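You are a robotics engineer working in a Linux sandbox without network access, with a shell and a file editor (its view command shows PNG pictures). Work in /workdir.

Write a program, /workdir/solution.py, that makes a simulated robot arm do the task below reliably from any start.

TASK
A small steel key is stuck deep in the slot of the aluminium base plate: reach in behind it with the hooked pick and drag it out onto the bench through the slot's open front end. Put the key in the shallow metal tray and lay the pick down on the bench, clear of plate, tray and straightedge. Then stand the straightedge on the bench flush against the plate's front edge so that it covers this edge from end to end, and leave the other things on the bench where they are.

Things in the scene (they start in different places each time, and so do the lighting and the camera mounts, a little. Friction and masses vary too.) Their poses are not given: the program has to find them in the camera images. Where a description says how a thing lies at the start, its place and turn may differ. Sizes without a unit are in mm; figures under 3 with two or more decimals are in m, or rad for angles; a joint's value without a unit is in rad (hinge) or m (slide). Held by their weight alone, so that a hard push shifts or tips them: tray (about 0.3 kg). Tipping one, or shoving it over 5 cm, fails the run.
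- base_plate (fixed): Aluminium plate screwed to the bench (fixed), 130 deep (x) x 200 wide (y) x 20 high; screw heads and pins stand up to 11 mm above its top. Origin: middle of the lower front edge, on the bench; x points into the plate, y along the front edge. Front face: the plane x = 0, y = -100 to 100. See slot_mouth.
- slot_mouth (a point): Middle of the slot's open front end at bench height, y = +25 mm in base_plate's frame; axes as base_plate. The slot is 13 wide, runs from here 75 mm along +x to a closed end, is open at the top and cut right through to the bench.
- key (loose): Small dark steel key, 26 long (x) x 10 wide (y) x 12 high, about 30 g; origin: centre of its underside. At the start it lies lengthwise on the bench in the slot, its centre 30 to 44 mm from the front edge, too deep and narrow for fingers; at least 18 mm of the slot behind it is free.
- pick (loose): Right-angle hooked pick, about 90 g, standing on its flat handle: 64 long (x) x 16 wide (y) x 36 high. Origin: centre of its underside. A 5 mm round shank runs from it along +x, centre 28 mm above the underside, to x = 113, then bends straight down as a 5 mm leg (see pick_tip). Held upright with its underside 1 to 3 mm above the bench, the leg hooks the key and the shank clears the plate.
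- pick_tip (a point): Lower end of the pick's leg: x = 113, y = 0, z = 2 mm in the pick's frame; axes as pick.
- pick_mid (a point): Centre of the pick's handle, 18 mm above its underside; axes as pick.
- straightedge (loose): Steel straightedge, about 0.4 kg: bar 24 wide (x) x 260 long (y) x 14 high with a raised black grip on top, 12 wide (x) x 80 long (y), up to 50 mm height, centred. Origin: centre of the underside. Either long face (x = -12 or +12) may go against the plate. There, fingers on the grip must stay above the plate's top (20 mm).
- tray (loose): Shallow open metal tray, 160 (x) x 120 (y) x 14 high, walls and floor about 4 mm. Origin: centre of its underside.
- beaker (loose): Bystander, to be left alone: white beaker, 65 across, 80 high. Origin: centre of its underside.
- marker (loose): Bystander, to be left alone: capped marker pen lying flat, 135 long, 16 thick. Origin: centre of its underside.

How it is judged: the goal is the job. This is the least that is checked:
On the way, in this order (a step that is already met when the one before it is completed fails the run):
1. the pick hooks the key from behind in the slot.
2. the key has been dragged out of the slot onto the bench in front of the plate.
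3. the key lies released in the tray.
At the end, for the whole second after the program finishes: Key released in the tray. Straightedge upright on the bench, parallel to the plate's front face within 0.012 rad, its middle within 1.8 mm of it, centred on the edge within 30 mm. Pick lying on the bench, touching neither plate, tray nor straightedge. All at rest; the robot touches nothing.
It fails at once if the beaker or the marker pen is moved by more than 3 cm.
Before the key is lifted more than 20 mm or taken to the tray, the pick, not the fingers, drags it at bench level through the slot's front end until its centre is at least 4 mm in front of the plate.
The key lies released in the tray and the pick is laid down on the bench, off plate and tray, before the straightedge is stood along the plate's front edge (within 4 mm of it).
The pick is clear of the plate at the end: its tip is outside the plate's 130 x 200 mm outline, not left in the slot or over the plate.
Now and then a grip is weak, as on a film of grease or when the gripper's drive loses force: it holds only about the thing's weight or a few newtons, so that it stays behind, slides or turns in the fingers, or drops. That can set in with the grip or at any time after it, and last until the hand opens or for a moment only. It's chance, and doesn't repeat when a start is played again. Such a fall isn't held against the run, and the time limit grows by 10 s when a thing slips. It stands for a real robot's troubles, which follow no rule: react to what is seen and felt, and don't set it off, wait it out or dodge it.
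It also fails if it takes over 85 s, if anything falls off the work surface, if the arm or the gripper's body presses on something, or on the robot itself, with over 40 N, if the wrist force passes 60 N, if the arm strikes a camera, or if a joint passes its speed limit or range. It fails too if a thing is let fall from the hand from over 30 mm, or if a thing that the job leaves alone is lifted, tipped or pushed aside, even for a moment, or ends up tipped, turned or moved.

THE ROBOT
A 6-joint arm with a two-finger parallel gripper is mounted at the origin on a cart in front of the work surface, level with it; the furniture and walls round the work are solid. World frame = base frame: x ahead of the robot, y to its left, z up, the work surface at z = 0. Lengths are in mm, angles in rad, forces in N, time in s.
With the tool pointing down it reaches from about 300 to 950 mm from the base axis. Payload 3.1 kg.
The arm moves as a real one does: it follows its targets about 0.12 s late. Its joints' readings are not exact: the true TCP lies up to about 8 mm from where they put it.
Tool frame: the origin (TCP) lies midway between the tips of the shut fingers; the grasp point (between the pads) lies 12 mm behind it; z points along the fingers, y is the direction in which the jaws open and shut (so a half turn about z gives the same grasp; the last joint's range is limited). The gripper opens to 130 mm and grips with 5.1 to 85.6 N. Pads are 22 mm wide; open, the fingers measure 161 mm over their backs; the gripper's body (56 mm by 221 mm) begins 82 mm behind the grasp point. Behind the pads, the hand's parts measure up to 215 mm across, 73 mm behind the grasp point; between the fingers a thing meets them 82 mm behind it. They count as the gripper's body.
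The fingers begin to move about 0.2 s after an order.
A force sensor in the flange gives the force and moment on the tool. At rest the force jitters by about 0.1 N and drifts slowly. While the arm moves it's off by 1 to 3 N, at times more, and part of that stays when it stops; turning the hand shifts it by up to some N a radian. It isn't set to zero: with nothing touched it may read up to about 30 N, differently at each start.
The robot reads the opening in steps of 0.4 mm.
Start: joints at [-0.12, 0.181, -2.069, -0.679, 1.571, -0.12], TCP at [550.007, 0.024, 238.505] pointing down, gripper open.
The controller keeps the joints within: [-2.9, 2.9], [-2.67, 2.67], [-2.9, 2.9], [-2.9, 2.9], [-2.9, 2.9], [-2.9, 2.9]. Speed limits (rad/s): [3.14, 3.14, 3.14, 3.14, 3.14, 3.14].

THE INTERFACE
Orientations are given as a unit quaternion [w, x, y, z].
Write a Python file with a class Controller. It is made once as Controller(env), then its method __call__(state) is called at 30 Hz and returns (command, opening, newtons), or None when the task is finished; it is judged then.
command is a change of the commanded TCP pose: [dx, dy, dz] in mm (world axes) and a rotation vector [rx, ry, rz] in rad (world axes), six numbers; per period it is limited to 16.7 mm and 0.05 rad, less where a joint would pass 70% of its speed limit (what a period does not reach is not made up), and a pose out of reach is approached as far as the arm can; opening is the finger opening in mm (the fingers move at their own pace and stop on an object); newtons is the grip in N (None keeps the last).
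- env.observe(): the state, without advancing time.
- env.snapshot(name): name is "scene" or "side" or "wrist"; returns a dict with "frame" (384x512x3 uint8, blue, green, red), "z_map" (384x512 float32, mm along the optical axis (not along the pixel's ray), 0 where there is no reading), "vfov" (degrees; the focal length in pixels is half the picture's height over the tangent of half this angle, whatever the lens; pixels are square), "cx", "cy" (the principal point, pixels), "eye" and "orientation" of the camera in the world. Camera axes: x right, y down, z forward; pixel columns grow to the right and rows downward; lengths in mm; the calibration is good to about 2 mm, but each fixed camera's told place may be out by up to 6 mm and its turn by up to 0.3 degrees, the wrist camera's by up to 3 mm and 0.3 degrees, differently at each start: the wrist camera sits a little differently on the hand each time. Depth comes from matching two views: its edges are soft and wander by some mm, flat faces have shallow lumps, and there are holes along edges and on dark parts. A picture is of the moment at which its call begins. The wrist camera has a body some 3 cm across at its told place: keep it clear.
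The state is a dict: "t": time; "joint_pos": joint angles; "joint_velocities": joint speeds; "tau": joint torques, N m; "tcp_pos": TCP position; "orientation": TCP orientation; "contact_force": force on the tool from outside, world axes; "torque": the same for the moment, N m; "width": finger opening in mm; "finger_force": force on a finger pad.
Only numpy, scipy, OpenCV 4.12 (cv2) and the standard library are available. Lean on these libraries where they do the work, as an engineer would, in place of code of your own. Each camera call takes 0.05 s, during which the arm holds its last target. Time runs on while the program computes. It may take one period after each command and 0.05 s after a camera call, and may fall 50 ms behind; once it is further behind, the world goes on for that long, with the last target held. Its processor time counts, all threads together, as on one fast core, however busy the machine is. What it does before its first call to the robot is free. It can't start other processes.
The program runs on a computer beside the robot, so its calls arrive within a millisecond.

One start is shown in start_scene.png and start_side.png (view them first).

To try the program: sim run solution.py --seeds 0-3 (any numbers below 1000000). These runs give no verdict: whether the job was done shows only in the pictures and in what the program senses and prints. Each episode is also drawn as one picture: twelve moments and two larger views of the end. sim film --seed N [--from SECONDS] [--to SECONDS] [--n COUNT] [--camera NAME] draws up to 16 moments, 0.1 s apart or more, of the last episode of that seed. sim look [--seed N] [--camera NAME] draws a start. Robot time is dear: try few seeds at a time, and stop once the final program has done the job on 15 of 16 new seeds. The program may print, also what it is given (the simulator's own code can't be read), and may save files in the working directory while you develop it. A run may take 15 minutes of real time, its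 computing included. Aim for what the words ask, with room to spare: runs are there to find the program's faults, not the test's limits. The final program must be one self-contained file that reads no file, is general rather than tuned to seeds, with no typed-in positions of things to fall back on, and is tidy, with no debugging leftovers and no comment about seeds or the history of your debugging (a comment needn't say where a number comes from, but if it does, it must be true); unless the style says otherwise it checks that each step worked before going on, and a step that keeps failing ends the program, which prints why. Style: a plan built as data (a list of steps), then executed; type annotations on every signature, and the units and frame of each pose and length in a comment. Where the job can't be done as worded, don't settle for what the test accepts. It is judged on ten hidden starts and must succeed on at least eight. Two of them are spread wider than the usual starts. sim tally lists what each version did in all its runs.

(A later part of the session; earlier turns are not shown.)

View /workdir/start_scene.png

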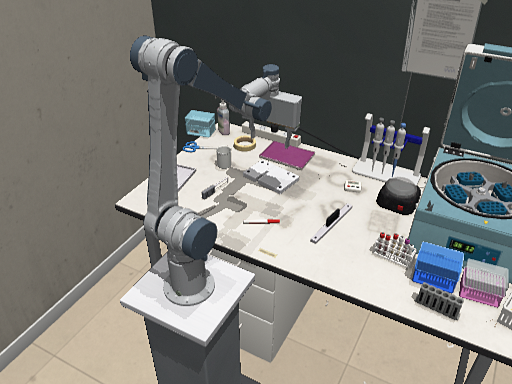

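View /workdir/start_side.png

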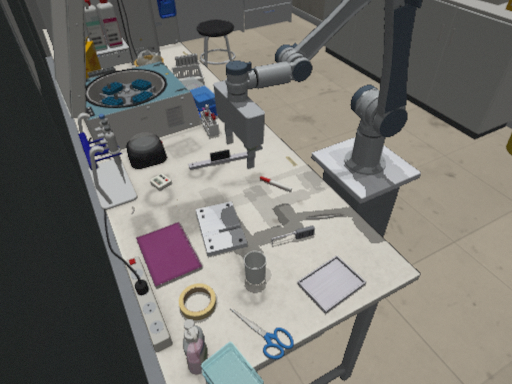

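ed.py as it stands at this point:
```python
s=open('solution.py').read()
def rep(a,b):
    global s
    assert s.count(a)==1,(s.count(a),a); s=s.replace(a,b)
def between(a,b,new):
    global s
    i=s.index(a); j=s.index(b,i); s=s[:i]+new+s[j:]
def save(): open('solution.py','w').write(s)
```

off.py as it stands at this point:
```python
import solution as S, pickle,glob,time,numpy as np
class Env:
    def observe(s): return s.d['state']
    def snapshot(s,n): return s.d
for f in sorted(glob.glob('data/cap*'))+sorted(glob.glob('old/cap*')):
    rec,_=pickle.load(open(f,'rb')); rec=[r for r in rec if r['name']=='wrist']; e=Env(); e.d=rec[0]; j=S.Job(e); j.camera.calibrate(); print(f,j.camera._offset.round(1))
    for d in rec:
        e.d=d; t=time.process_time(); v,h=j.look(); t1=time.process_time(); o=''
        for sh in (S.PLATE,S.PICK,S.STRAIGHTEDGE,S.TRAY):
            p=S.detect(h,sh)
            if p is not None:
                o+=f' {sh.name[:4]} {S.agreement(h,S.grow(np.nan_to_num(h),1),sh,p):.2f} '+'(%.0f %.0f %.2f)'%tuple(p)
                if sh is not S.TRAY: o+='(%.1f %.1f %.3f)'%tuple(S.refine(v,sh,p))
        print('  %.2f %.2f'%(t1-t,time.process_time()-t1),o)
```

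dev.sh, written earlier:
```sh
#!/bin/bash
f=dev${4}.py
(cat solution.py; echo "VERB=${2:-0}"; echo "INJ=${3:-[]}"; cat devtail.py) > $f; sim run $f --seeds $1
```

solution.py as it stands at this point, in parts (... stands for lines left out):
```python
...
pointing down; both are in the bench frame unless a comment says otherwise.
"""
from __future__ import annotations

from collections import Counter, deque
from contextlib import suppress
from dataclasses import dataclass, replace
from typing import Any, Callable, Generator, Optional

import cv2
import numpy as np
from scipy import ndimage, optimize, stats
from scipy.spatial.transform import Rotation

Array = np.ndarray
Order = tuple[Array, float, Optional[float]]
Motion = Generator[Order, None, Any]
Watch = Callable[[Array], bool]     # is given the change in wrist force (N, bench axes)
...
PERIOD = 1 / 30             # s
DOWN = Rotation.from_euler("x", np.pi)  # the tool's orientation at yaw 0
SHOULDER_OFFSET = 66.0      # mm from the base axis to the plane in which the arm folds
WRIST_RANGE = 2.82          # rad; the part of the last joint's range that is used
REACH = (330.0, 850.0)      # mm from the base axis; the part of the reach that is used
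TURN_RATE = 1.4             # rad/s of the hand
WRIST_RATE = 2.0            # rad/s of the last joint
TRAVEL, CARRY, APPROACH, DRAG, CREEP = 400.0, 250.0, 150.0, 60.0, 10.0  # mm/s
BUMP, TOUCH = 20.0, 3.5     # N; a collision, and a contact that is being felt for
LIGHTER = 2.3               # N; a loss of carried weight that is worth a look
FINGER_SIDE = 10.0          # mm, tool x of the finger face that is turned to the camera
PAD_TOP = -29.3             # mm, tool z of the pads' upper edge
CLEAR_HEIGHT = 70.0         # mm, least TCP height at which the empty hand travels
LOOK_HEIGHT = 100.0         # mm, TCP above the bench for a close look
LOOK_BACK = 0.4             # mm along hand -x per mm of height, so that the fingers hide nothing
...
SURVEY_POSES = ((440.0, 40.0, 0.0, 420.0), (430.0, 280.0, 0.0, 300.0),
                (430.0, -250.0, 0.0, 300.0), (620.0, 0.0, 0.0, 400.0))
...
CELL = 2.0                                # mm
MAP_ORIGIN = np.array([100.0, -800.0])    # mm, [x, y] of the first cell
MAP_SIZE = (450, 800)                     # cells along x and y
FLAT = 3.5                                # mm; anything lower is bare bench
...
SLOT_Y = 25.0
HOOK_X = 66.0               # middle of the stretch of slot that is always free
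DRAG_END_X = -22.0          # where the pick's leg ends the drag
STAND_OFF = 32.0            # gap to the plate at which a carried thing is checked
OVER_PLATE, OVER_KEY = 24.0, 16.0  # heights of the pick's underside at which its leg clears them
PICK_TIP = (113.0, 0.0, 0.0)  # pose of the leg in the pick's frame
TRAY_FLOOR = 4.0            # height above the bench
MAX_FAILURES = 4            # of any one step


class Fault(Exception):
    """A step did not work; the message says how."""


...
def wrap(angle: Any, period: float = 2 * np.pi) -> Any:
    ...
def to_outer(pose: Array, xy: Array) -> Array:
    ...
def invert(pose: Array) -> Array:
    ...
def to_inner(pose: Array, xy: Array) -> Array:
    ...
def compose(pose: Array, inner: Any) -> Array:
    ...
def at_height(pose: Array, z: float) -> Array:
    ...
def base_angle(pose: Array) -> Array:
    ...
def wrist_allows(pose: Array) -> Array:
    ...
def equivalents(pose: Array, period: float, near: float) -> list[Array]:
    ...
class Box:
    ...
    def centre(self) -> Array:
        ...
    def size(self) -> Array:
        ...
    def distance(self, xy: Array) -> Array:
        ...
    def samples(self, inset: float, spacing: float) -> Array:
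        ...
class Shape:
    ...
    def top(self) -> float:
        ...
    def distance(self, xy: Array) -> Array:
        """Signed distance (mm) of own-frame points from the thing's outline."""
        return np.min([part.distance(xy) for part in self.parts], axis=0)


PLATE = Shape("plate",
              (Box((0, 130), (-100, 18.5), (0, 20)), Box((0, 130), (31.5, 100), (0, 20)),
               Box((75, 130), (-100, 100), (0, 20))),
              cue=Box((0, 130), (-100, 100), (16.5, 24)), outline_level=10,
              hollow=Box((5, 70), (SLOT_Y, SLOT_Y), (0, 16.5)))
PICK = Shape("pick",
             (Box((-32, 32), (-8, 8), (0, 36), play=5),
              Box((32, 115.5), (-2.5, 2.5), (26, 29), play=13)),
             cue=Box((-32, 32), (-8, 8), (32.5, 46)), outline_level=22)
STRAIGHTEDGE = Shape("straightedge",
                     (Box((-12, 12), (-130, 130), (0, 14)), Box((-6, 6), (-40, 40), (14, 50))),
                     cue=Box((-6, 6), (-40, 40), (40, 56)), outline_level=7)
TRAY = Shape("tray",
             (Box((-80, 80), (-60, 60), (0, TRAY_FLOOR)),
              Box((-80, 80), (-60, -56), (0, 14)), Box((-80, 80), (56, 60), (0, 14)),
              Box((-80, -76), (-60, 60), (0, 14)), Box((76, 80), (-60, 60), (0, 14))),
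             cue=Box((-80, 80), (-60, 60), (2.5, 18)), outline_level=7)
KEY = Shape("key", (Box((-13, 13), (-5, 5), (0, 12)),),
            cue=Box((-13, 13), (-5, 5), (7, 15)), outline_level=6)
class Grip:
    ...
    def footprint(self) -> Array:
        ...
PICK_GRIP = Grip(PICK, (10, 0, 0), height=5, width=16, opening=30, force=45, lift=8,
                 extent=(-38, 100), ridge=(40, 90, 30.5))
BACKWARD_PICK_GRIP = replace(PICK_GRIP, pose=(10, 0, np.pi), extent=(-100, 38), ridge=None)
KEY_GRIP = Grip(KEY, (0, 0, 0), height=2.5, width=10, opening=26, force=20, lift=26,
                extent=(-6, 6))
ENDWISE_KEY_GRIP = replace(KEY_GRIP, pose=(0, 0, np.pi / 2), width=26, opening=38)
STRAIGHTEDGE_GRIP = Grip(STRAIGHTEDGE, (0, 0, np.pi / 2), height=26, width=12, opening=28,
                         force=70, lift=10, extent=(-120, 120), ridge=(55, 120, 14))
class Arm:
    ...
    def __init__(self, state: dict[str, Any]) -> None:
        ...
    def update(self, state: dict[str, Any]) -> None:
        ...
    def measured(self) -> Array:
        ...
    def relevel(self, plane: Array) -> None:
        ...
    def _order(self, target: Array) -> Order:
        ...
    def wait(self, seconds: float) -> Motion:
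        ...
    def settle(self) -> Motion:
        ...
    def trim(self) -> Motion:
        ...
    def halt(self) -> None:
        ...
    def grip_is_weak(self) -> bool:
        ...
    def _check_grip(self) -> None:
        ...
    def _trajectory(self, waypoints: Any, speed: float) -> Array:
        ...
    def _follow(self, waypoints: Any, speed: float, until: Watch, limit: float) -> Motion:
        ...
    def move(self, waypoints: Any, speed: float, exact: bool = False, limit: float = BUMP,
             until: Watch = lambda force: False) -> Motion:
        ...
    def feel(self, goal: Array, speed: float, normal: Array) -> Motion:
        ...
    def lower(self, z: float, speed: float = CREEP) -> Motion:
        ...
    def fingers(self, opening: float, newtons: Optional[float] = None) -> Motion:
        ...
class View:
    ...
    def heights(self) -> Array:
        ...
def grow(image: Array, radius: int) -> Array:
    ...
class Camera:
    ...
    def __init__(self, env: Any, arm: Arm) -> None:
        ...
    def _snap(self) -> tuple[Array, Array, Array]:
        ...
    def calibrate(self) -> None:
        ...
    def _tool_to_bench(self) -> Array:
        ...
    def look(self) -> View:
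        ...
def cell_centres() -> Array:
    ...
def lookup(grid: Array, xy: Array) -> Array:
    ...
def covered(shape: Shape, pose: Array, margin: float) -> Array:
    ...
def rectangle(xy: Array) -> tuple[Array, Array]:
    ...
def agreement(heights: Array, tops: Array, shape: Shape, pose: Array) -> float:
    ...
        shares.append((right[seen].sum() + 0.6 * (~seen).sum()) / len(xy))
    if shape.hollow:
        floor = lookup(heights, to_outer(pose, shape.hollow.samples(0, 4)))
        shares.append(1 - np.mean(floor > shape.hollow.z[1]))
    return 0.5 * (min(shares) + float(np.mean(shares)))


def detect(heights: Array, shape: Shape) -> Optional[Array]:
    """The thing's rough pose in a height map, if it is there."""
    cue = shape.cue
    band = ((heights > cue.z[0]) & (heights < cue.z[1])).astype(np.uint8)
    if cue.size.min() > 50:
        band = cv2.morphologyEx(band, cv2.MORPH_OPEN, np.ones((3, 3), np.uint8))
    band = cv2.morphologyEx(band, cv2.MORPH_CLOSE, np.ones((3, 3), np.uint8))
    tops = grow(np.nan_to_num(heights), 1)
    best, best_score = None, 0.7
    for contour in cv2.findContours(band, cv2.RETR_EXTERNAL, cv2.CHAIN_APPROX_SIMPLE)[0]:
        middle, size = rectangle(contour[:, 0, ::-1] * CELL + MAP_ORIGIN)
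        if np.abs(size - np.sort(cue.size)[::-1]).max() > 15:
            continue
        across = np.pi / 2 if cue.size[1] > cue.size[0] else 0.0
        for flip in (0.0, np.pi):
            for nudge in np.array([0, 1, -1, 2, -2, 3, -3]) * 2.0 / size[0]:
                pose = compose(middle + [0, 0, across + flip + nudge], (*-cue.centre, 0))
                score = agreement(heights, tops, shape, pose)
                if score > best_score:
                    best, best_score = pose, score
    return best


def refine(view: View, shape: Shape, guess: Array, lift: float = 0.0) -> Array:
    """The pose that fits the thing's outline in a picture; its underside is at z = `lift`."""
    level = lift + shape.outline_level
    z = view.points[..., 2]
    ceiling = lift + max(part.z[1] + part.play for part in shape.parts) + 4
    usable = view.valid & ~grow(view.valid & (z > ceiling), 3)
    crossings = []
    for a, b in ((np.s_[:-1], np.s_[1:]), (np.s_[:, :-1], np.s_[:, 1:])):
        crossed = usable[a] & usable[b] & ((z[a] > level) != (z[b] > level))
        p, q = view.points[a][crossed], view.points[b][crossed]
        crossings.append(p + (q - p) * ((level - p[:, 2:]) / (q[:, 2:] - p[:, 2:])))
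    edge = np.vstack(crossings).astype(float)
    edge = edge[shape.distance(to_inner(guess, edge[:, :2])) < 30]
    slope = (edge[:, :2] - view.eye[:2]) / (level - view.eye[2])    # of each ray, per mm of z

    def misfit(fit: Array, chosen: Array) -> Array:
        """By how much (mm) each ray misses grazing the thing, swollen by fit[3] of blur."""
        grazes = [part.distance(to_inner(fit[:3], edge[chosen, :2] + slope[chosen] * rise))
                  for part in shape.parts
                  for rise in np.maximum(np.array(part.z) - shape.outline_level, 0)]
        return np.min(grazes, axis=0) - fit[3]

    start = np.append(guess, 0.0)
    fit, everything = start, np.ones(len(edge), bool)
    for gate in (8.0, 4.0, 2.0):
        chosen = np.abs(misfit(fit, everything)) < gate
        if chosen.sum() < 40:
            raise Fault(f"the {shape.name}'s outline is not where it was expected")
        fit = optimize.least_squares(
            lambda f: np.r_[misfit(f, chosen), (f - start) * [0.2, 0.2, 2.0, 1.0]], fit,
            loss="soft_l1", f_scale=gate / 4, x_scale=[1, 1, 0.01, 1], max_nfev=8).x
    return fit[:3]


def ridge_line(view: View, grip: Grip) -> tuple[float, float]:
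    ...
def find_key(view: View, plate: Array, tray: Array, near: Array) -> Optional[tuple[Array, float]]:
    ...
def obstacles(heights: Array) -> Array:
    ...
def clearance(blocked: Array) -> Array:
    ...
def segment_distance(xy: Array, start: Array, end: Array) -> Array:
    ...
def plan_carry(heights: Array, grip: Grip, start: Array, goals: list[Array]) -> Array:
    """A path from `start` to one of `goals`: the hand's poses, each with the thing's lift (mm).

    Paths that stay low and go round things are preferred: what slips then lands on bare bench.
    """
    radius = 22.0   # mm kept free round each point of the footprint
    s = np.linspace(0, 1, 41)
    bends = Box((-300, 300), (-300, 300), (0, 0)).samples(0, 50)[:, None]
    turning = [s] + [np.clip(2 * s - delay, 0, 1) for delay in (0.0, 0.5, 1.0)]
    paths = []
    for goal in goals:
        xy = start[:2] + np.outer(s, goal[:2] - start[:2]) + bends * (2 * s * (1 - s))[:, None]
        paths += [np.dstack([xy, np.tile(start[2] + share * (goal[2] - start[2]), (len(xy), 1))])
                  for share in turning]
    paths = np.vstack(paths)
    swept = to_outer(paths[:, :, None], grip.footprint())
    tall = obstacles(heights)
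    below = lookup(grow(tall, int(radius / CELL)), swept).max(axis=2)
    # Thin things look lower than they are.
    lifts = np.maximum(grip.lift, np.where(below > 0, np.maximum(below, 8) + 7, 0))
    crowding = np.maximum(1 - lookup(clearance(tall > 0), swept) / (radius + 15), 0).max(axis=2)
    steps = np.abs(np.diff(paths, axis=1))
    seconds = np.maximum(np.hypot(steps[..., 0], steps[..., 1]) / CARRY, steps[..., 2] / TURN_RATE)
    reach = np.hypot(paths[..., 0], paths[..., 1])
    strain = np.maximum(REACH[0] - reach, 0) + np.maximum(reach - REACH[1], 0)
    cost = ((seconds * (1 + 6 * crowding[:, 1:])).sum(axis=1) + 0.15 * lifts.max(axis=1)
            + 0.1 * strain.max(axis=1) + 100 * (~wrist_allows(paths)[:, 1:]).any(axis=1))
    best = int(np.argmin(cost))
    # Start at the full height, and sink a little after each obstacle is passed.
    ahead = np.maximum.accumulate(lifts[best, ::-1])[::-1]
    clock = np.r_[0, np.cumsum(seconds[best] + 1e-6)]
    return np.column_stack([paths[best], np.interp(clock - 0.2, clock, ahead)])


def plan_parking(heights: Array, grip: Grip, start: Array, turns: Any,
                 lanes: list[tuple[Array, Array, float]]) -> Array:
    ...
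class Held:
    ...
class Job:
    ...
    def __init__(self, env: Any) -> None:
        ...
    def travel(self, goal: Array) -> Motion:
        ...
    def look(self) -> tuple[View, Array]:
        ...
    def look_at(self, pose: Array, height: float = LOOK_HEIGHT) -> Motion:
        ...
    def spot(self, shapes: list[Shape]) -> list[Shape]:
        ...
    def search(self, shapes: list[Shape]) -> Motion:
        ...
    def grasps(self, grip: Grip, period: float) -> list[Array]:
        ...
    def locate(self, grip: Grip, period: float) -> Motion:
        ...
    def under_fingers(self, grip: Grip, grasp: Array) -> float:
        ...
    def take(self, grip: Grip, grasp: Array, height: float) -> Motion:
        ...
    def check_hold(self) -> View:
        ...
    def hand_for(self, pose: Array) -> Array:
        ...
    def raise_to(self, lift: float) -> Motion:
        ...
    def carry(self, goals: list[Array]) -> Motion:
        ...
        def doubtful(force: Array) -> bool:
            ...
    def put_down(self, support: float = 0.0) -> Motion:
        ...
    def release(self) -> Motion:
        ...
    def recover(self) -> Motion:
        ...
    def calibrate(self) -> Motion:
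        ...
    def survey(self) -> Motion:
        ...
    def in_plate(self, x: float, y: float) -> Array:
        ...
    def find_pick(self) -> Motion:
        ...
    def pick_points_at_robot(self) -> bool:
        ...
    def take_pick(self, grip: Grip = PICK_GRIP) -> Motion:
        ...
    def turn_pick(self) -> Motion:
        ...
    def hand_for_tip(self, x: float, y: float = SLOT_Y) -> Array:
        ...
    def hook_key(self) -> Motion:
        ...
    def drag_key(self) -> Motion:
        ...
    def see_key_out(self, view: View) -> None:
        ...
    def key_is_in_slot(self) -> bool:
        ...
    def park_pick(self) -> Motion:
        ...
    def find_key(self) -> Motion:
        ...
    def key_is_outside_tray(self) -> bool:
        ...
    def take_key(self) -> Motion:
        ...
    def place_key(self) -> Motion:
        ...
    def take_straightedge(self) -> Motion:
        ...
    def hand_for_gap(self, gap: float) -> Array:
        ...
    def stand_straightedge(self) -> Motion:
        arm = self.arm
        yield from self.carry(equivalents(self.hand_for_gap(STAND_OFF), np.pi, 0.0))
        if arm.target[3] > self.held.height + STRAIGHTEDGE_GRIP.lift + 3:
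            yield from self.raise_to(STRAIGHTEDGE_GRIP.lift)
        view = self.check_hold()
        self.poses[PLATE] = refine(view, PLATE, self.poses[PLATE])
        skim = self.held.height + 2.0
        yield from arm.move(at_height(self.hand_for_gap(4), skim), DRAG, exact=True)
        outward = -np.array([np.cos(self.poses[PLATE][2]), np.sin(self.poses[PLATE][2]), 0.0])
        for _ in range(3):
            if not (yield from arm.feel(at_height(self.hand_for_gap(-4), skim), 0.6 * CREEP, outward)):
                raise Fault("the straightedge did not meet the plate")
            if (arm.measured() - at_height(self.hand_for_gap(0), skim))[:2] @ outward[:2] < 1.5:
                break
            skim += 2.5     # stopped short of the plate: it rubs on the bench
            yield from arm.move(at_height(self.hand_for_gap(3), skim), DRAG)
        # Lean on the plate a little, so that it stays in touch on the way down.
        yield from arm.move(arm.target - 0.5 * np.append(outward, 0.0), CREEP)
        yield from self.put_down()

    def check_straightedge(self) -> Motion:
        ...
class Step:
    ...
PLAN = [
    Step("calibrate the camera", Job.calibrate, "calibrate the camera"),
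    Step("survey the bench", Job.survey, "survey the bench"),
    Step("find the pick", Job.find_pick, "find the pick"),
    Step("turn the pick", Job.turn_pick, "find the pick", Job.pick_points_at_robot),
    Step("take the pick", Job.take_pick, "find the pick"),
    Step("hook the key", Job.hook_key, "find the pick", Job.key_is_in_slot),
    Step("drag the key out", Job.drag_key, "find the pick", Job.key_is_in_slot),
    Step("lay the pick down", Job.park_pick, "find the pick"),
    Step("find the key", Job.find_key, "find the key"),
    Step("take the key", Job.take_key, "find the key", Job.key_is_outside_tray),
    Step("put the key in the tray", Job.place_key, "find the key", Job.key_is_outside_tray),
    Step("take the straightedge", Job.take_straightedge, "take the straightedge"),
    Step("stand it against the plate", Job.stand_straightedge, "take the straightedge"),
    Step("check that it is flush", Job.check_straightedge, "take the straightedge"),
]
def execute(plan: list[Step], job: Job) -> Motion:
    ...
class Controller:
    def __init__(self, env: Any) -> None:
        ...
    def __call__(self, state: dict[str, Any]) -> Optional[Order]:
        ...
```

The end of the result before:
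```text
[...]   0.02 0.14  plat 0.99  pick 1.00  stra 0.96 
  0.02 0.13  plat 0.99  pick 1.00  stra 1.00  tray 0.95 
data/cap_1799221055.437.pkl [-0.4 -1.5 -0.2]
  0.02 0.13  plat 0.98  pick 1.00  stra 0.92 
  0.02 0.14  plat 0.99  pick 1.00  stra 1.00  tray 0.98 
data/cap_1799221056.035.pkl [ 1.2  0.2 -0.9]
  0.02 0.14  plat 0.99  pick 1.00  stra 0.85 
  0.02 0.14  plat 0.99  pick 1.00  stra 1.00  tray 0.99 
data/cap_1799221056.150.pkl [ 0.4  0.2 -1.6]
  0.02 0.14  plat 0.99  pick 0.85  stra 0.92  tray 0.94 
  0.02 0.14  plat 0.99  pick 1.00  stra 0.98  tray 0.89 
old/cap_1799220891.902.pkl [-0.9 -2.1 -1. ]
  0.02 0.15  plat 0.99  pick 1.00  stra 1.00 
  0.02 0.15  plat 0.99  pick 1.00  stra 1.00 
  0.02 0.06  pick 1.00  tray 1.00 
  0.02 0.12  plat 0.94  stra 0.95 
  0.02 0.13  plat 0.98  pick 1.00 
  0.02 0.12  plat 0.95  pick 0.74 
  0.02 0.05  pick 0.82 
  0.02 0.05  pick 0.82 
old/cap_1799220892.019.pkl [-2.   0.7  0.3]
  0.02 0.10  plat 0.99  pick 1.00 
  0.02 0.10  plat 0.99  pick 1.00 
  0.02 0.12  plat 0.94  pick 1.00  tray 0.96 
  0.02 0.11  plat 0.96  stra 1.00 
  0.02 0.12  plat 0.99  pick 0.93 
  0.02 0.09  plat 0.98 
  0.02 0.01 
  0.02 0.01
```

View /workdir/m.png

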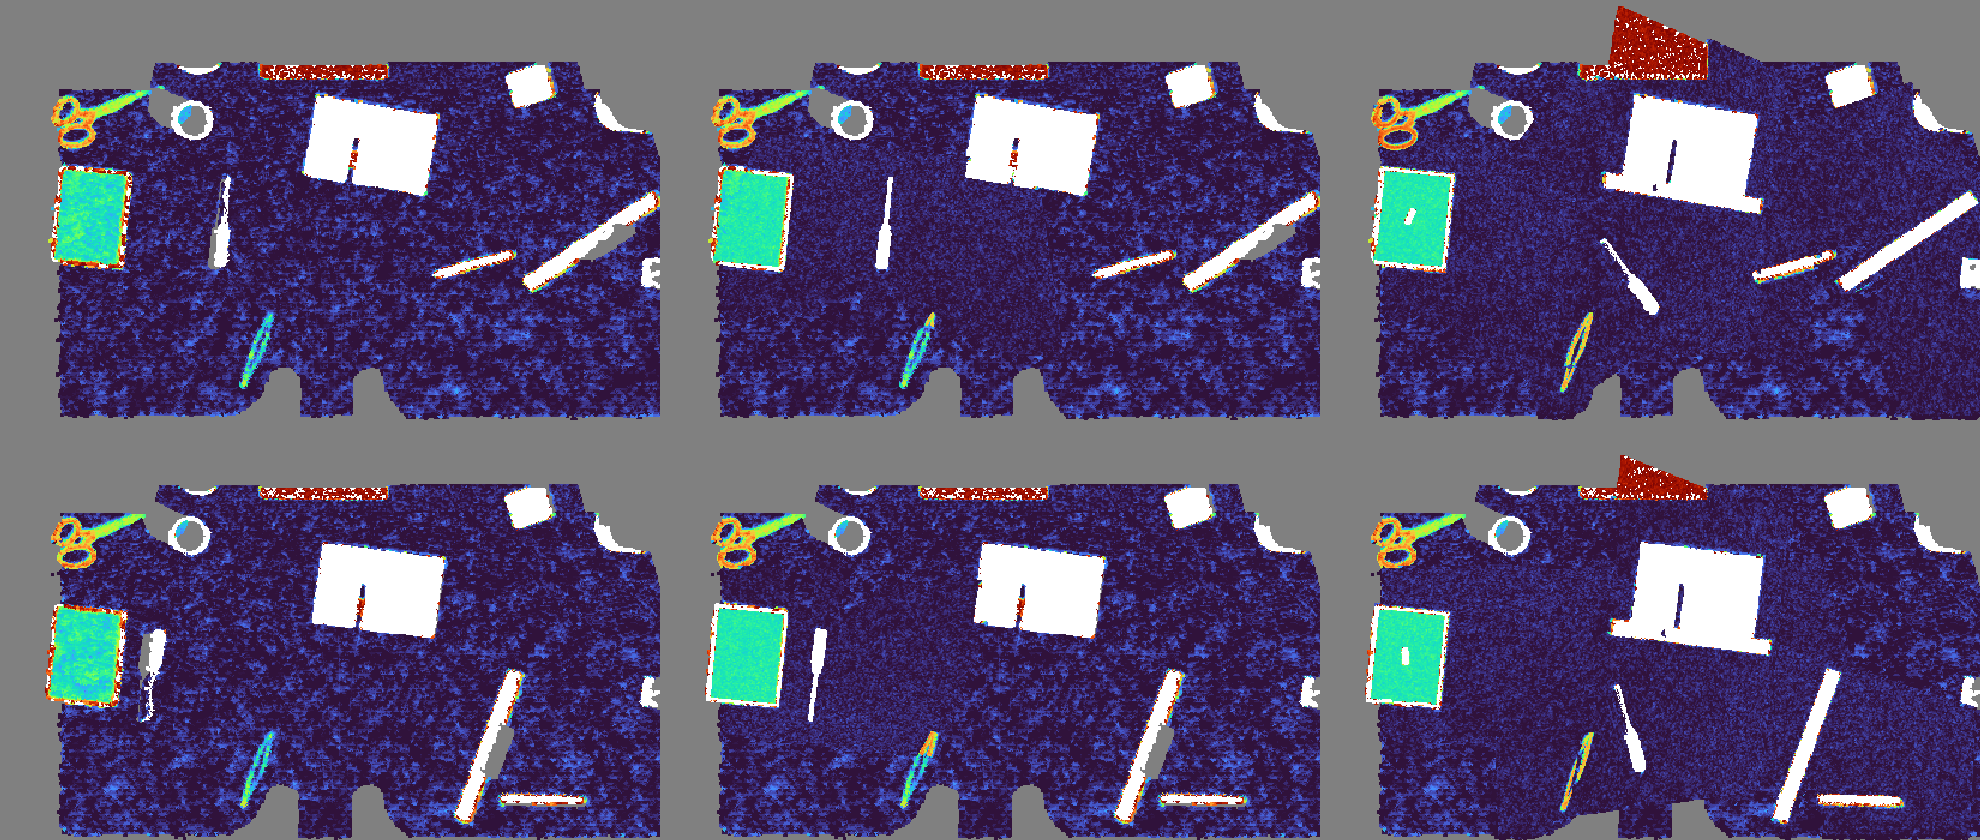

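```bash
cd /workdir; ./dev.sh 18 0 "[('hook the key',1.1,9),('put the key in the tray',1.5,9),('stand it against the plate',1.2,9)]" a
./dev.sh 21 1 "[('hook the key',3.4,.25),('lay the pick down',.7,9)]" b | grep -v feel
```

```text
seed 18: ran (62.31 s, 0.31 s of it while the program computed)
  peaks (forces smoothed over 0.04 s; joint_speed as a share of its limit): {'wrist_N': 25.09, 'joint_speed': 0.59}
  printed:
    0.0 > calibrate the camera
    0.0 > survey the bench
    1.2 > find the pick
    2.9     key None
    2.9 > take the pick
    5.3 > hook the key
    5.3     carry [474.6 243.4   1.4   8. ] [451.  126.3   0.6   8. ] [427.4   9.2  -0.2   8. ]
    7.0 s: 'hook the key' failed: the fingers have lost their force
    9.1 > find the pick
    9.7     key (array([42.48, 24.68, -3.14]), 0.0)
    9.7 > take the pick
    12.1 > hook the key
    12.1     carry [449.4  82.1   0.3   8. ] [413.4  45.7   0.1   8. ] [427.4   9.2  -0.2   8. ]
    17.9 > drag the key out
    20.8     key (array([-35.98,  22.1 ,  -3.01]), 0.0)
    20.8 > lay the pick down
    20.8     carry [444.6  48.6  -0.2  19. ] [399.6  63.6   0.   19. ] [354.6  78.6   0.2   8. ]
    24.6 > find the key
    25.7     key (array([-35.59,  22.34,  -3.02]), 0.0)
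    25.7 > take the key
    28.0 > put the key in the tray
    28.0     carry [526.4   6.4  -0.   26. ] [524.9 327.   -0.   26. ] [523.4 447.6  -0.   26. ]
    34.3     key (array([-72.35, 250.33,  -3.06]), 0.0)
    34.3 s: 'put the key in the tray' failed: the key is not in the tray
    34.5 > find the key
    35.5     key (array([-72.59, 251.76,  -3.07]), 0.0)
    35.5 > take the key
    37.7 > put the key in the tray
    37.7     carry [529.2 238.7  -0.1  26. ] [526.3 343.2  -0.1  26. ] [523.4 447.6  -0.1  26. ]
    42.9     key (array([ 0.82, -0.61,  3.02]), 4.0)
    42.9 > take the straightedge
    47.5 > stand it against the plate
    47.5     carry [ 527.2 -242.9   -0.2   16.5] [ 470.7 -128.6   -1.    10. ] [514.3 -14.2  -1.7  10. ]
    49.4 s: 'stand it against the plate' failed: the fingers have lost their force
    51.1 > take the straightedge
    54.1 > stand it against the plate
    54.1     carry [ 474.8 -135.9   -0.9   10. ] [469.5 -75.1  -1.3  10. ] [514.3 -14.2  -1.7  10. ]
    60.2 > check that it is flush
    straightedge: gap -0.3 mm, skew -0.0013 rad, -0.5 mm off centre
    60.8 s: done
    runs/1799222233.26.pkl
seed 18 drawn, picture: /workdir/pics/film_36_18.png
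1 run
seed 21: ran (59.42 s, 0.18 s of it while the program computed)
  peaks (forces smoothed over 0.04 s; joint_speed as a share of its limit): {'wrist_N': 23.88, 'joint_speed': 0.54}
  printed:
    0.0 > calibrate the camera
    0.0 > survey the bench
    1.2 > find the pick
    3.4     pick [530.963 215.108   4.179] moved -1.8 -0.6 0.0075
    3.4     key None
    3.4 > take the pick
    5.7 > hook the key
    5.7     carry [525.9 206.5  -2.1   8. ] [453.9 111.6  -1.1   8. ] [431.9  66.7  -0.2   8. ]
    6.2 s: 'hook the key' failed: the fingers have lost their force
    8.2 > find the pick
    8.9     pick [531.87  214.638   4.183] moved -2.0 -0.6 0.0293
    8.9     key None
    8.9 > take the pick
    11.3 > hook the key
    11.3     carry [526.8 206.   -2.1   8. ] [454.4 111.4  -1.1   8. ] [431.9  66.7  -0.2   8. ]
    11.8 s: 'hook the key' failed: the fingers have lost their force
    13.8 > find the pick
    14.5     pick [532.579 214.005   4.189] moved -1.5 -0.5 0.0174
    14.5     key None
    14.5 > take the pick
    16.9 > hook the key
    16.9     carry [527.6 205.3  -2.1   8. ] [454.7 111.   -1.1   8. ] [431.9  66.7  -0.2   8. ]
    17.3     ridge lift 7.6 sunk -1.1 slope -0.001 ff 45 w 15.7
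    17.3     pick [531.729 214.811   4.188] moved -0.8 0.1 -0.0027
    19.8     ridge lift 22.8 sunk 0.4 slope -0.000 ff 45 w 15.7
    19.8     pick [421.338  68.969   6.097] moved 0.1 -0.3 0.0028
    20.9     ridge lift 26.0 sunk -0.2 slope 0.000 ff 45 w 15.7
    20.9     pick [518.864  49.252   6.088] moved 0.0 0.3 -0.0040
    20.9     plate [560.378  28.042   6.118] moved -1.5 -1.9 0.0240
    21.5     ridge lift 24.6 sunk -0.1 slope -0.005 ff 45 w 15.7
    21.5     pick [518.339  60.487   6.122] moved 0.1 -0.3 0.0025
    21.5     plate [560.42   28.157   6.118] moved 0.0 0.1 -0.0004
    23.0     ridge lift 2.3 sunk 0.2 slope 0.001 ff 45 w 15.7
    23.0     pick [518.792  60.37    6.115] moved -0.2 0.3 -0.0031
    23.0 > drag the key out
    24.8     ridge lift 2.0 sunk -0.5 slope -0.006 ff 45 w 15.7
    24.8     pick [432.112  74.488   6.12 ] moved 0.1 -0.1 0.0008
    25.9     ridge lift 16.2 sunk 0.5 slope 0.001 ff 45 w 15.7
    25.9     pick [435.87   99.947   6.12 ] moved 0.1 -0.1 0.0000
    25.9     key (array([-34.71,  31.26,  -3.54]), 0.0)
    25.9 > lay the pick down
    25.9     carry [446.   97.9  -0.2  19. ] [433.5 190.4  -0.2   8. ] [371.  232.9  -0.2   8. ]
    26.2     ridge lift 19.8 sunk -0.2 slope -0.004 ff 45 w 15.7
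    26.2     pick [436.021  99.145   6.121] moved -0.1 -0.2 0.0025
    27.5 s: 'lay the pick down' failed: the fingers have lost their force
    29.6 > find the pick
    30.3     pick [408.269 223.684   6.045] moved -2.4 -0.0 -0.0199
    30.3     key None
    30.3 > take the pick
    32.9 > lay the pick down
    32.9     carry [418.  221.3  -0.2   8. ] [395.5 221.3  -0.2   8. ] [373.  221.3  -0.2   8. ]
    33.3     ridge lift 8.2 sunk -0.5 slope -0.000 ff 45 w 15.7
    33.3     pick [406.515 223.77    6.048] moved -1.1 -0.1 0.0022
    34.0     ridge lift 8.8 sunk 0.0 slope 0.001 ff 45 w 15.7
    34.0     pick [363.481 223.751   6.047] moved 0.1 -0.1 -0.0002
    36.5     pick [363.969 222.351   6.05 ] moved 1.2 -0.5 0.0030
    36.5 > find the key
    37.5     key (array([-34.64,  32.13,  -3.46]), 0.0)
    37.5 > take the key
    39.8 > put the key in the tray
    39.8     carry [531.5  65.5  -0.5  26. ] [528.2 246.6  -0.5  26. ] [524.9 377.6  -0.5  26. ]
    45.4     key (array([-2.02,  0.3 , -0.43]), 4.0)
    45.4 > take the straightedge
    47.8     straightedge [ 423.85  -311.682    1.998] moved -1.2 -1.8 0.0091
    50.0 > stand it against the plate
    50.0     carry [ 423.9 -311.7    0.4   10. ] [ 445.4 -288.1    0.9   10. ] [517.   35.4   1.4  10. ]
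    50.5     ridge lift 10.2 sunk -0.9 slope 0.003 ff 70 w 11.8
    50.5     straightedge [ 423.602 -311.666    2.004] moved -0.5 1.1 0.0045
    52.8     ridge lift 11.4 sunk -0.3 slope 0.007 ff 70 w 11.8
    52.8     straightedge [518.362  33.121   2.981] moved -0.1 -0.3 0.0007
    52.8     plate [561.397  27.216   6.118] moved 1.1 -0.8 0.0001
    57.3 > check that it is flush
    58.0     plate [561.868  27.687   6.115] moved 0.4 0.5 -0.0029
    58.0     straightedge [550.355  31.429   2.976] moved 0.5 -0.6 -0.0036
    straightedge: gap -0.0 mm, skew 0.0025 rad, 1.8 mm off centre
    58.0 s: done
    runs/1799222292.01.pkl
seed 21 drawn, picture: /workdir/pics/film_37_21.png
1 run
```

```bash
cd /workdir; python3 - <<'E'
from ed import *
rep("MAX_FAILURES = 4 ","MAX_FAILURES = 6 ")
rep("""        if arm.target[3] > self.held.height + STRAIGHTEDGE_GRIP.lift + 3:
            yield from self.raise_to(STRAIGHTEDGE_GRIP.lift)
""","")
rep("""        yield from arm.move(at_height(self.hand_for_gap(4), skim), DRAG, exact=True)
""","""        near = self.hand_for_gap(5)
        yield from arm.move([at_height(near, arm.target[3]), at_height(near, skim)], DRAG, exact=True)
""")
rep("""    radius = 22.0   #""","""    if not goals:
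        raise Fault(f"the wrist cannot turn the {grip.shape.name} as it must go")
    radius = 22.0   #""")
save()
t=open('devtail.py').read()
t=t.replace("        on=False\n","""        on=False; j=s._job
        if j.held and j.held.grip is PICK_GRIP and to_inner(j.poses[PLATE],compose(compose(j.arm.measured(),j.held.pose),PICK_TIP))[0]>5: _AT.setdefault('over',st['t'])
""")
open('devtail.py','w').write(t)
E
./dev.sh 22 1 "[('over',0,.25)]" a | grep -v feel | head -50; ./dev.sh 23 1 "[('over',0,9)]" b | grep -v feel | head -50
```

```text
seed 22: ran (51.56 s, 0.28 s of it while the program computed)
  peaks (forces smoothed over 0.04 s; joint_speed as a share of its limit): {'wrist_N': 19.01, 'joint_speed': 0.57}
  printed:
    0.0 > calibrate the camera
    0.0 > survey the bench
    1.2 > find the pick
    3.5     pick [486.205 173.351   3.963] moved -1.8 -0.2 -0.0077
    3.5     key None
    3.5 > take the pick
    5.9 > hook the key
    5.9     carry [479.4 166.   -2.3   8. ] [450.9  21.2  -1.1   8. ] [472.3 -23.6   0.    8. ]
    6.3     ridge lift 7.3 sunk -0.2 slope 0.007 ff 45 w 15.7
    6.3     pick [486.706 174.526   3.97 ] moved -2.1 -0.2 0.0060
    9.0     ridge lift 24.5 sunk -0.1 slope -0.002 ff 45 w 15.7
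    9.0     pick [461.318 -23.847   6.337] moved 0.4 0.2 -0.0020
    10.1     ridge lift 5.8 sunk 20.4 slope 0.127 ff 45 w 15.7
    10.1 s: 'hook the key' failed: it has slipped in the fingers (20.1 mm, 0.127 rad)
    13.7 > find the pick
    14.3     pick [472.334 -24.666   6.329] moved -2.7 0.3 0.0456
    14.3     key None
    14.3 > take the pick
    16.7 > hook the key
    16.7     carry [482.3 -24.2   0.    8. ] [477.3 -23.9   0.    8. ] [472.3 -23.6   0.    8. ]
    17.2     ridge lift 5.9 sunk 2.0 slope 0.008 ff 45 w 15.7
    17.2     pick [470.265 -24.977   6.33 ] moved -1.8 0.2 0.0010
    18.2     ridge lift 24.5 sunk -0.1 slope 0.009 ff 45 w 15.7
    18.2     pick [461.027 -24.31    6.334] moved 0.4 -0.1 0.0011
    19.2     ridge lift 26.0 sunk 0.1 slope 0.011 ff 45 w 15.7
    19.2     pick [560.189 -21.112   6.33 ] moved -0.4 -0.2 0.0018
    19.2     plate [606.544 -30.53    6.346] moved -1.3 -1.2 0.0153
    20.1     ridge lift 23.9 sunk -0.1 slope 0.009 ff 45 w 15.7
    20.1     pick [558.019  -8.32    6.339] moved 0.2 0.5 -0.0059
    20.1     plate [606.455 -30.321   6.345] moved -0.1 0.2 -0.0007
    21.9     ridge lift 2.9 sunk 0.2 slope 0.011 ff 45 w 15.7
    21.9     pick [559.113  -8.385   6.349] moved -0.1 -0.2 0.0032
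    21.9 > drag the key out
    23.7     ridge lift 1.8 sunk 0.1 slope 0.013 ff 45 w 15.7
    23.7     pick [471.025 -14.318   6.344] moved 0.0 0.1 -0.0007
    24.8     ridge lift 16.5 sunk 0.0 slope 0.013 ff 45 w 15.7
    24.8     pick [469.62   11.655   6.349] moved 0.1 -0.2 0.0019
    24.8     key (array([-35.79,  21.12,  -6.12]), 0.0)
    24.8 > lay the pick down
    24.8     carry [480.3  11.7   0.1  19. ] [402.8  59.2   0.1   8. ] [375.3  56.7   0.1   8. ]
    25.3     ridge lift 19.9 sunk -0.2 slope 0.012 ff 45 w 15.7
    25.3     pick [469.352  11.155   6.346] moved 0.1 0.2 -0.0021
    26.5     ridge lift 7.6 sunk 0.5 slope 0.023 ff 45 w 15.7
    26.5     pick [366.731  55.295   6.346] moved -0.2 -0.1 0.0025
    28.9     pick [366.01   55.196   6.351] moved 1.7 -0.3 0.0030
    28.9 > find the key
    29.9     key (array([-35.73,  20.91,  -6.13]), 0.0)
seed 23: ran (66.05 s)
  peaks (forces smoothed over 0.04 s; joint_speed as a share of its limit): {'wrist_N': 2.75, 'joint_speed': 0.48}
  printed:
    0.0 > calibrate the camera
    0.0 > survey the bench
    1.2 > find the pick
    2.8     pick [560.513 193.379   1.016] moved -1.6 -0.6 0.0043
    2.8     key None
    2.8 > take the pick
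    5.1 > hook the key
    5.1     carry [565.8 201.9   1.    8. ] [494.3  79.8   0.4   8. ] [472.7 -42.3  -0.1   8. ]
    5.5     ridge lift 7.4 sunk -0.6 slope -0.004 ff 45 w 15.7
    5.5     pick [559.179 192.939   1.011] moved 0.0 0.5 -0.0053
    7.5     ridge lift 23.4 sunk 0.1 slope -0.000 ff 45 w 15.7
    7.5     pick [462.929 -39.698  -0.127] moved -0.0 0.1 0.0005
    8.6 s: 'hook the key' failed: the fingers have lost their force
    13.1 > find the pick
    20.7 s: 'find the pick' failed: cannot find the pick
    20.9 > find the pick
    29.4 s: 'find the pick' failed: cannot find the pick
    29.7 > find the pick
    38.2 s: 'find the pick' failed: cannot find the pick
    38.5 > find the pick
    47.0 s: 'find the pick' failed: cannot find the pick
    47.2 > find the pick
    55.7 s: 'find the pick' failed: cannot find the pick
    56.0 > find the pick
    64.5 s: 'find the pick' failed: cannot find the pick
    stopping: 'find the pick' failed 6 times
    runs/1799222432.23.pkl
seed 23 drawn, picture: /workdir/pics/film_39_23.png
1 run
```

```bash
cd /workdir; sim film --seed 23 --from 8 --to 14 --n 16 --camera wrist
```

View /workdir/pics/part_2_23.png

```text
picture: /workdir/pics/part_2_23.png
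```

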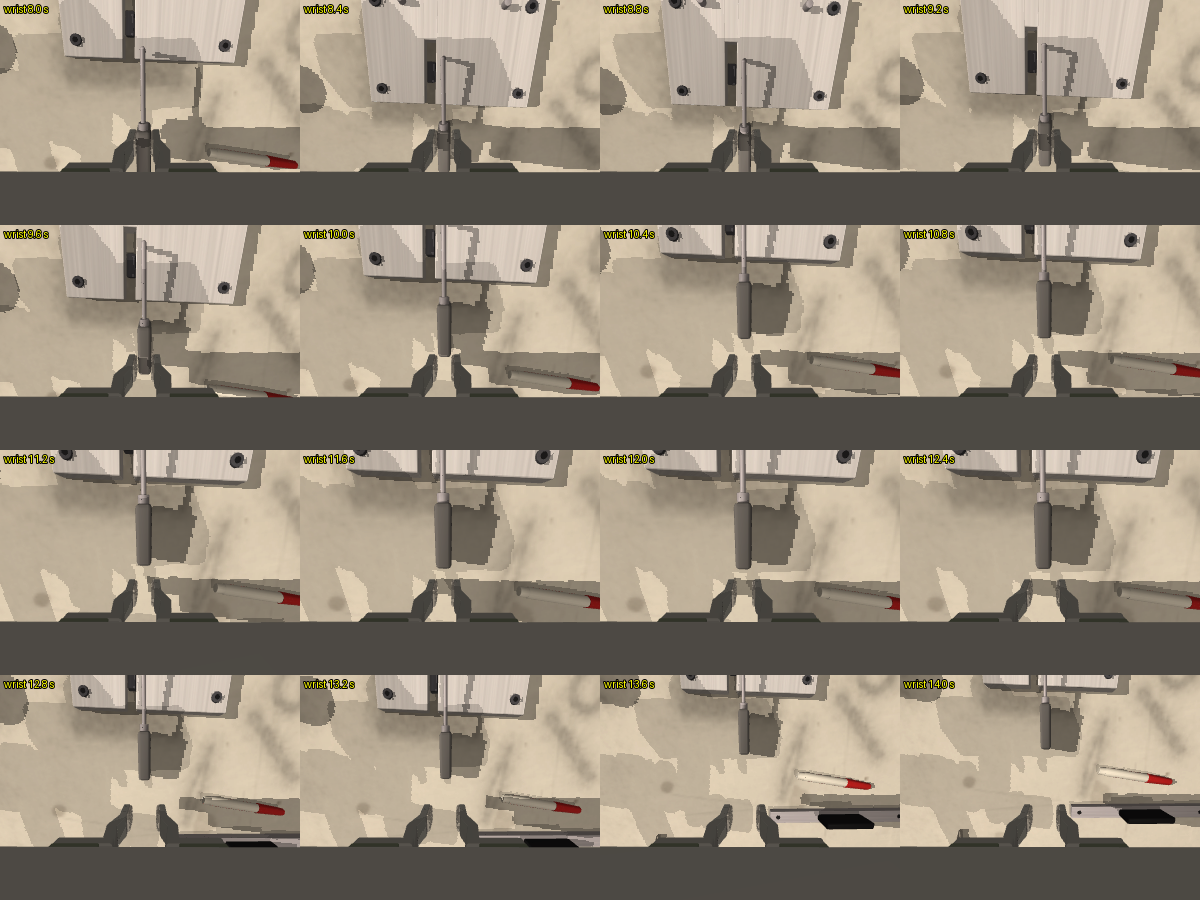

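```bash
cd /workdir; python3 - <<'E'
from ed import *
between("def detect(","def refine(",'''def candidates(band: Array, cue: Box) -> Iterator[Array]:
    """Poses at which a thing's cue would cover a patch of this mask."""
    across = np.pi / 2 if cue.size[1] > cue.size[0] else 0.0
    for contour in cv2.findContours(band, cv2.RETR_EXTERNAL, cv2.CHAIN_APPROX_SIMPLE)[0]:
        middle, size = rectangle(contour[:, 0, ::-1] * CELL + MAP_ORIGIN)
        if np.abs(size - np.sort(cue.size)[::-1]).max() < 15:
            for flip, nudge in product((0.0, np.pi), (0, 2, -2, 4, -4, 6, -6)):
                yaw = across + flip + nudge / size[0]
                yield compose(middle + [0, 0, yaw], (*-cue.centre, 0))


def detect(heights: Array, shape: Shape) -> Optional[Array]:
    """The thing's rough pose in a height map, if it is there."""
    band = ((heights > shape.cue.z[0]) & (heights < shape.cue.z[1])).astype(np.uint8)
    tops = grow(np.nan_to_num(heights), 1)
    for thinnest in (1, 3, 5):      # cells; thinner offshoots of a patch are cut away
        patches = cv2.morphologyEx(band, cv2.MORPH_OPEN, np.ones((thinnest,) * 2, np.uint8))
        patches = cv2.morphologyEx(patches, cv2.MORPH_CLOSE, np.ones((3, 3), np.uint8))
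        poses = list(candidates(patches, shape.cue))
        scores = [agreement(heights, tops, shape, pose) for pose in poses]
        if max(scores, default=0) > 0.7:
            return poses[np.argmax(scores)]
    return None


''')
rep("from typing import Any, Callable, Generator, Optional","from itertools import product\nfrom typing import Any, Callable, Generator, Iterator, Optional")
rep("cue=Box((-32, 32), (-8, 8), (32.5, 46))","cue=Box((-32, 32), (-8, 8), (32.5, 48))")
save()
E
cat > off3.py <<'E'
import solution as S, pickle,sys,numpy as np,cv2
class Env:
    def observe(s): return s.d['state']
    def snapshot(s,n): return s.d
rec,_=pickle.load(open(sys.argv[1],'rb')); e=Env(); e.d=rec[0]; j=S.Job(e); j.camera.calibrate()
for d in rec[1:14]:
    e.d=d; v,h=j.look(); p=S.detect(h,S.PICK)
    print(round(d['state']['t'],1),d['state']['tcp_pos'].round(),p, p is not None and (S.agreement(h,S.grow(np.nan_to_num(h),1),S.PICK,p),S.refine(v,S.PICK,p)))
E
python3 off3.py runs/1799222432.23.pkl; OMP_NUM_THREADS=1 python3 off.py | sed -E 's/\)\([^)]*\)/)/g' | head -36
```

```text
0.1 [549.   1. 238.] [560.52941895 196.88233948   1.03037676] (np.float64(1.0), array([561.1883826 , 193.71479724,   1.03060487]))
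1.2 [440.  40. 415.] [563.35296631 195.58824158   1.03037676] (np.float64(1.0), array([561.92601255, 193.59598166,   1.02737076]))
2.8 [545. 170.  96.] [560.91015625 195.05621338   1.01219702] (np.float64(1.0), array([560.51348171, 193.37948021,   1.01646312]))
5.5 [565. 201.   8.] None False
7.5 [473. -41.  25.] None False
8.6 [570. -56.  27.] None False
13.8 [445. -39.  97.] [552.22955322 -53.47541046   6.19252544] (np.float64(0.8200000000000001), array([548.05617387, -52.92617017,   6.16609978]))
14.8 [443. -40. 246.] None False
15.9 [440.  39. 415.] None False
17.2 [430. 280. 297.] [552.78460693 -58.72308731   6.15883033] (np.float64(1.0), array([551.35313466, -56.02812667,   6.13219126]))
19.2 [ 431. -250.  295.] [553.96343994 -52.32926941   6.17252817] (np.float64(1.0), array([551.01959391, -52.77136984,   6.23776212]))
20.7 [620.   0. 396.] [558.01989746 -54.85999298   6.16991603] (np.float64(1.0), array([552.89340043, -54.34430936,   6.13068975]))
22.6 [445. -40.  96.] [552.         -54.           6.25377354] (np.float64(0.8200000000000001), array([548.27834771, -53.11854068,   6.16476892]))
data/cap_1799221047.177.pkl [-1.8  1.1 -0.3]
  0.02 0.16  plat 0.99 (590 -21 6.10) pick 1.00 (547 202 2.21) stra 0.93 (507 -248 4.48) tray 0.74 (463 377 3.18)
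  0.02 0.14  plat 0.99 (591 -21 6.11) pick 1.00 (548 202 2.19) stra 0.98 (510 -245 4.45) tray 0.94 (467 383 3.14)
data/cap_1799221047.190.pkl [-1.6 -1.8  1.2]
  0.02 0.10  plat 0.99 (629 -69 6.16) stra 0.98 (414 -326 2.84)
  0.02 0.15  plat 0.99 (630 -71 6.18) pick 1.00 (419 207 0.89) stra 0.98 (417 -325 2.85) tray 1.00 (485 448 0.09)
data/cap_1799221047.396.pkl [ 1.3 -0.2 -2.5]
  0.02 0.10  plat 0.99 (549 -22 6.16) pick 1.00 (513 337 3.01)
  0.02 0.11  plat 0.99 (550 -23 6.17) pick 0.77 (515 336 3.04) tray 0.95 (504 459 3.03)
data/cap_1799221047.628.pkl [ 0.2  1.7 -1.2]
  0.02 0.06  plat 0.99 (567 157 6.18)
  0.02 0.14  plat 0.99 (569 158 6.16) pick 0.96 (398 256 0.48) stra 1.00 (476 -405 4.37) tray 0.97 (480 429 3.12)
data/cap_1799221051.175.pkl [-1.   0.7 -0.6]
  0.02 0.15  plat 0.99 (590 -64 6.42) pick 1.00 (466 240 0.99) stra 0.95 (537 -238 4.34)
  0.02 0.14  plat 0.99 (592 -66 6.44) pick 1.00 (468 238 1.04) stra 1.00 (540 -239 4.33) tray 1.00 (489 447 3.05)
data/cap_1799221051.218.pkl [ 0.6 -2.6 -2.6]
  0.02 0.11  plat 0.99 (576 115 6.10) stra 0.91 (479 -211 3.96)
  0.02 0.13  plat 0.99 (577 115 6.09) pick 0.93 (439 249 4.47) stra 0.95 (480 -208 3.94)
data/cap_1799221051.985.pkl [ 2.2 -0.4 -2.2]
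  0.02 0.11  plat 0.99 (617 -36 6.20) pick 1.00 (495 141 0.74)
  0.02 0.11  plat 0.99 (618 -39 6.23) pick 1.00 (500 142 0.79) tray 1.00 (513 444 3.05)
data/cap_1799221052.072.pkl [-1.2 -0.2 -2.2]
  0.02 0.14  plat 0.99 (587 -55 6.22) pick 0.73 (435 317 3.67) stra 1.00 (525 -297 1.66)
  0.02 0.10  plat 0.99 (588 -56 6.23) stra 1.00 (528 -295 1.67) tray 0.99 (517 428 3.06)
data/cap_1799221055.306.pkl [-1.3  0.6 -2.5]
  0.02 0.13  plat 0.98 (560 -22 6.11) pick 1.00 (474 237 1.45) stra 0.96 (525 -246 4.53)
  0.02 0.13  plat 0.99 (560 -22 6.09) pick 1.00 (475 236 1.43) stra 1.00 (529 -246 4.53) tray 1.00 (522 447 0.03)
data/cap_1799221055.437.pkl [-0.4 -1.5 -0.2]
  0.02 0.13  plat 0.98 (601 71 6.10) pick 1.00 (562 223 2.09) stra 0.92 (569 -322 3.61)
  0.02 0.14  plat 0.99 (602 70 6.11) pick 1.00 (563 223 2.12) stra 1.00 (569 -320 3.64) tray 1.00 (503 439 0.11)
data/cap_1799221056.035.pkl [ 1.2  0.2 -0.9]
  0.02 0.14  plat 0.99 (562 30 6.09) pick 1.00 (529 215 4.16) stra 0.85 (428 -314 2.04)
  0.02 0.13  plat 0.99 (563 27 6.13) pick 1.00 (530 213 4.14) stra 1.00 (423 -316 1.97) tray 1.00 (524 377 3.10)
data/cap_1799221056.150.pkl [ 0.4  0.2 -1.6]
  0.02 0.13  plat 0.99 (595 27 6.28) pick 0.85 (522 95 2.28) stra 0.92 (506 -328 3.05) tray 0.94 (484 311 3.01)
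  0.02 0.13  plat 0.99 (596 25 6.30) pick 1.00 (526 93 2.30) stra 0.98 (508 -326 3.03) tray 0.89 (486 308 3.05)
```

```bash
cd /workdir; cat >> off3.py <<'E'
for d in rec[8:10]:
    e.d=d; v,h=j.look(); i,k=((np.array([552,-54])-S.MAP_ORIGIN)/2).astype(int)
    np.set_printoptions(linewidth=200); print(np.nan_to_num(h[i-18:i+62:3,k-14:k+8],nan=-1).round().astype(int))
E
python3 off3.py runs/1799222432.23.pkl | tail -54
```

```text
[[ 0  0  0  0  0  0  0  0  1  1  0 -1 34 35 30 30 30 30 35 33 27  0]
 [ 0  0 -1  0  0  0  0  0  0  0  0  0 36 36 36 36 36 36 36 32 34 28]
 [ 0  0  0  0  0  0  0  0  0  0  1  1 36 35 38 38 38 37 36 36 36  0]
 [ 0  0  0  0  0 -1  0  0  0  0  0 36 35 37 37 38 37 37 35 36 29  0]
 [ 0  0  0  0  0  0  0  1  0  0 34 33 38 38 39 39 39 37 36 36  1  0]
 [ 0  0  0  0  0  0  0  0  0  0 37 37 40 40 41 40 40 39 39 -1  1  0]
 [ 1  1  0  0  0  1  0  0  0  0 39 39 39 40 40 41 40 39 32 33  0  0]
 [-1  0  0  0  0  1  1  0  0 39 36 41 41 41 41 40 40 37 40  1  0 -1]
 [ 0  0  0  0  0  0  0  0  1 40 39 41 42 41 41 42 41 40 34 34  1  0]
 [ 0  0  0  0  0  1  1  1 38 41 41 42 42 42 42 42 41 42 34  1  1  1]
 [ 0  0  0  0  0  0  0  1 37 35 41 42 43 43 43 43 41 41  0  0  0  1]
 [ 1  1  1  0  0  0  0  0  0 34 41 41 41 41 41 36 38 -1  0  0  0  0]
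 [ 1  0  0  1  0  0  0  0  0 34 41 36 39 39 36 34 37  1  0  0  0  0]
 [ 0  0  0  0  1  1  1  1  1  1 40 40 40 36 36  1  1  1  0  0  0  1]
 [ 0  0  0  0  0  0  0  0  1 36 36 40 40 40  1  1  0  0  0  0  0  0]
 [20 19 20 20 19 19 20 20 20 21 41 41 39 40 18  0  0  0  0  0  0  0]
 [20 20 20 20 21 20 20 20 20 42 41 41 39 39 20 20 16  0  0  0  1  0]
 [20 20 20 19 20 20 20 19 42 42 42 41 41 20 20 20 17  1  0  0  0  0]
 [21 20 20 20 21 20 20 21 35 43 42 42 21 20 19 15 19  1  1  0  0  1]
 [20 21 21 21 20 20 20 20 41 44 44 44 20 19 15 15  1  1  1  0  0  1]
 [20 20 20 20 20 20 20 44 43 44 44 21 20 19 12 11 11 11  9  9  1 16]
 [20 20 20 20 20 20 20 46 46 46 38 20 19 19 11 12 12 12 12  6 13 19]
 [20 20 20 20 21 21 40 40 47 46 46 20 20 19  9 12 12 12 11 10 19 20]
 [20 19 20 19 20 20 45 45 46 45 46 20 19 20 10 12 12 12 11 10 19 20]
 [19 20 20 20 20 20 45 47 47 47 47 19 17 18 10 11 12 12 10 16 20 21]
 [20 20 20 20 20 20 20 -1 -1 21 20 20 18  2  2  2  1  2 14 17 20 20]
 [19 20 19 20 20 21 21 21 21 21 20 18 19  1  0  0  0  0 20 21 21 20]]
[[ 0  1  1  0  1  0  0  0  1  1  0  0 -1 -1 -1 -1  1  1  1  1  0  1]
 [ 0  0  0  0  0  0  0  0  0 -1 28 28 35 33 36 36 37 37 36 36 30 30]
 [ 1  1  0  1  0  1  1 -1 -1 -1 -1 34 34 36 37 37 37 36 35 33 35  0]
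 [ 0  0  0  0 -1  0  1  1 -1 -1 -1 36 36 37 38 38 38 38 34 36 29  0]
 [ 0  0  0  0  0  0  0 -1 -1 -1 30 38 37 38 38 39 38 38 33 34  0  0]
 [ 0  0  0  0  0  0  0 -1 -1 34 37 37 39 38 39 39 39 39 38 38  0  0]
 [ 1  1  0  0  0  1 -1 -1 -1 35 37 37 40 40 41 40 40 39 38 38  0  0]
 [-1 -1  0  1  1  1 -1 -1 -1 37 36 40 42 42 41 41 41 39 36  1  0  0]
 [-1 -1 -1  0  0  0 -1 -1 39 40 40 41 41 41 41 39 39 35 38 -1 -1 -1]
 [ 1  1  0  0 -1 -1 -1 -1 39 42 42 42 43 41 41 40 36 37  0  0  0 -1]
 [ 0  0  0  0 -1 -1 -1 -1 -1 42 42 43 43 43 42 41 33 -1 -1  0  0  0]
 [ 0  0  0  1  1 -1 -1 -1 36 35 41 39 42 41 40 31 38  1  0 -1 -1 -1]
 [ 0  1  1  1  1 -1 -1 -1 36 34 40 39 39 39 33 39  1  1  1  1  0  0]
 [ 0  0  0  0  0 -1 -1 -1 -1 35 34 34 35 35  0  0  0  0  0  1  1  1]
 [ 1  1  1  1  1  1 -1 -1 34 35 35 37 37  0  0  0  0  0  1  0  1  0]
 [14 12 10  1 20 20 20 20 -1 37 36 36 37  1  0  0  0  0  0  0  0  0]
 [19 19 20 20 20 20 21 21 34 33 39 39 39 20 20 20  2  0  0  0  0  0]
 [20 20 20 20 20 20 20 37 35 39 39 40 20 20 19 18  1  0  0  1  0 14]
 [20 20 19 19 19 20 -1 -1 39 38 38 39 20 20 20 16  0  0  1  1 -1 17]
 [19 19 20 20 20 20 34 33 40 40 40 20 20 18 18 18  2 -1 -1 -1 -1 18]
 [20 20 20 20 20 20 -1 42 42 42 43 20 19 18 15  5  5  1  1 10 17 17]
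 [21 20 20 20 21 21 36 35 41 41 19 19 18 17 12 11 12 13 13 13 14 20]
 [20 20 20 20 21 21 34 44 44 44 44 20 18 14 12 12 12 12 12 12 18 20]
 [20 20 20 20 21 35 35 45 45 45 19 19 19 11 11 12 12 12 13 19 20 20]
 [20 20 20 20 -1 42 41 45 45 21 20 20 18 11 10 11 12 11 10 16 19 20]
 [20 20 20 -1 -1 -1 40 40 40 21 20 18  2  2  2  3  8 16 16 19 19 19]
 [21 22 21 20 21 21 21 20 21 21 20 19  1  0  0  1 13 15 20 20 20 21]]
```

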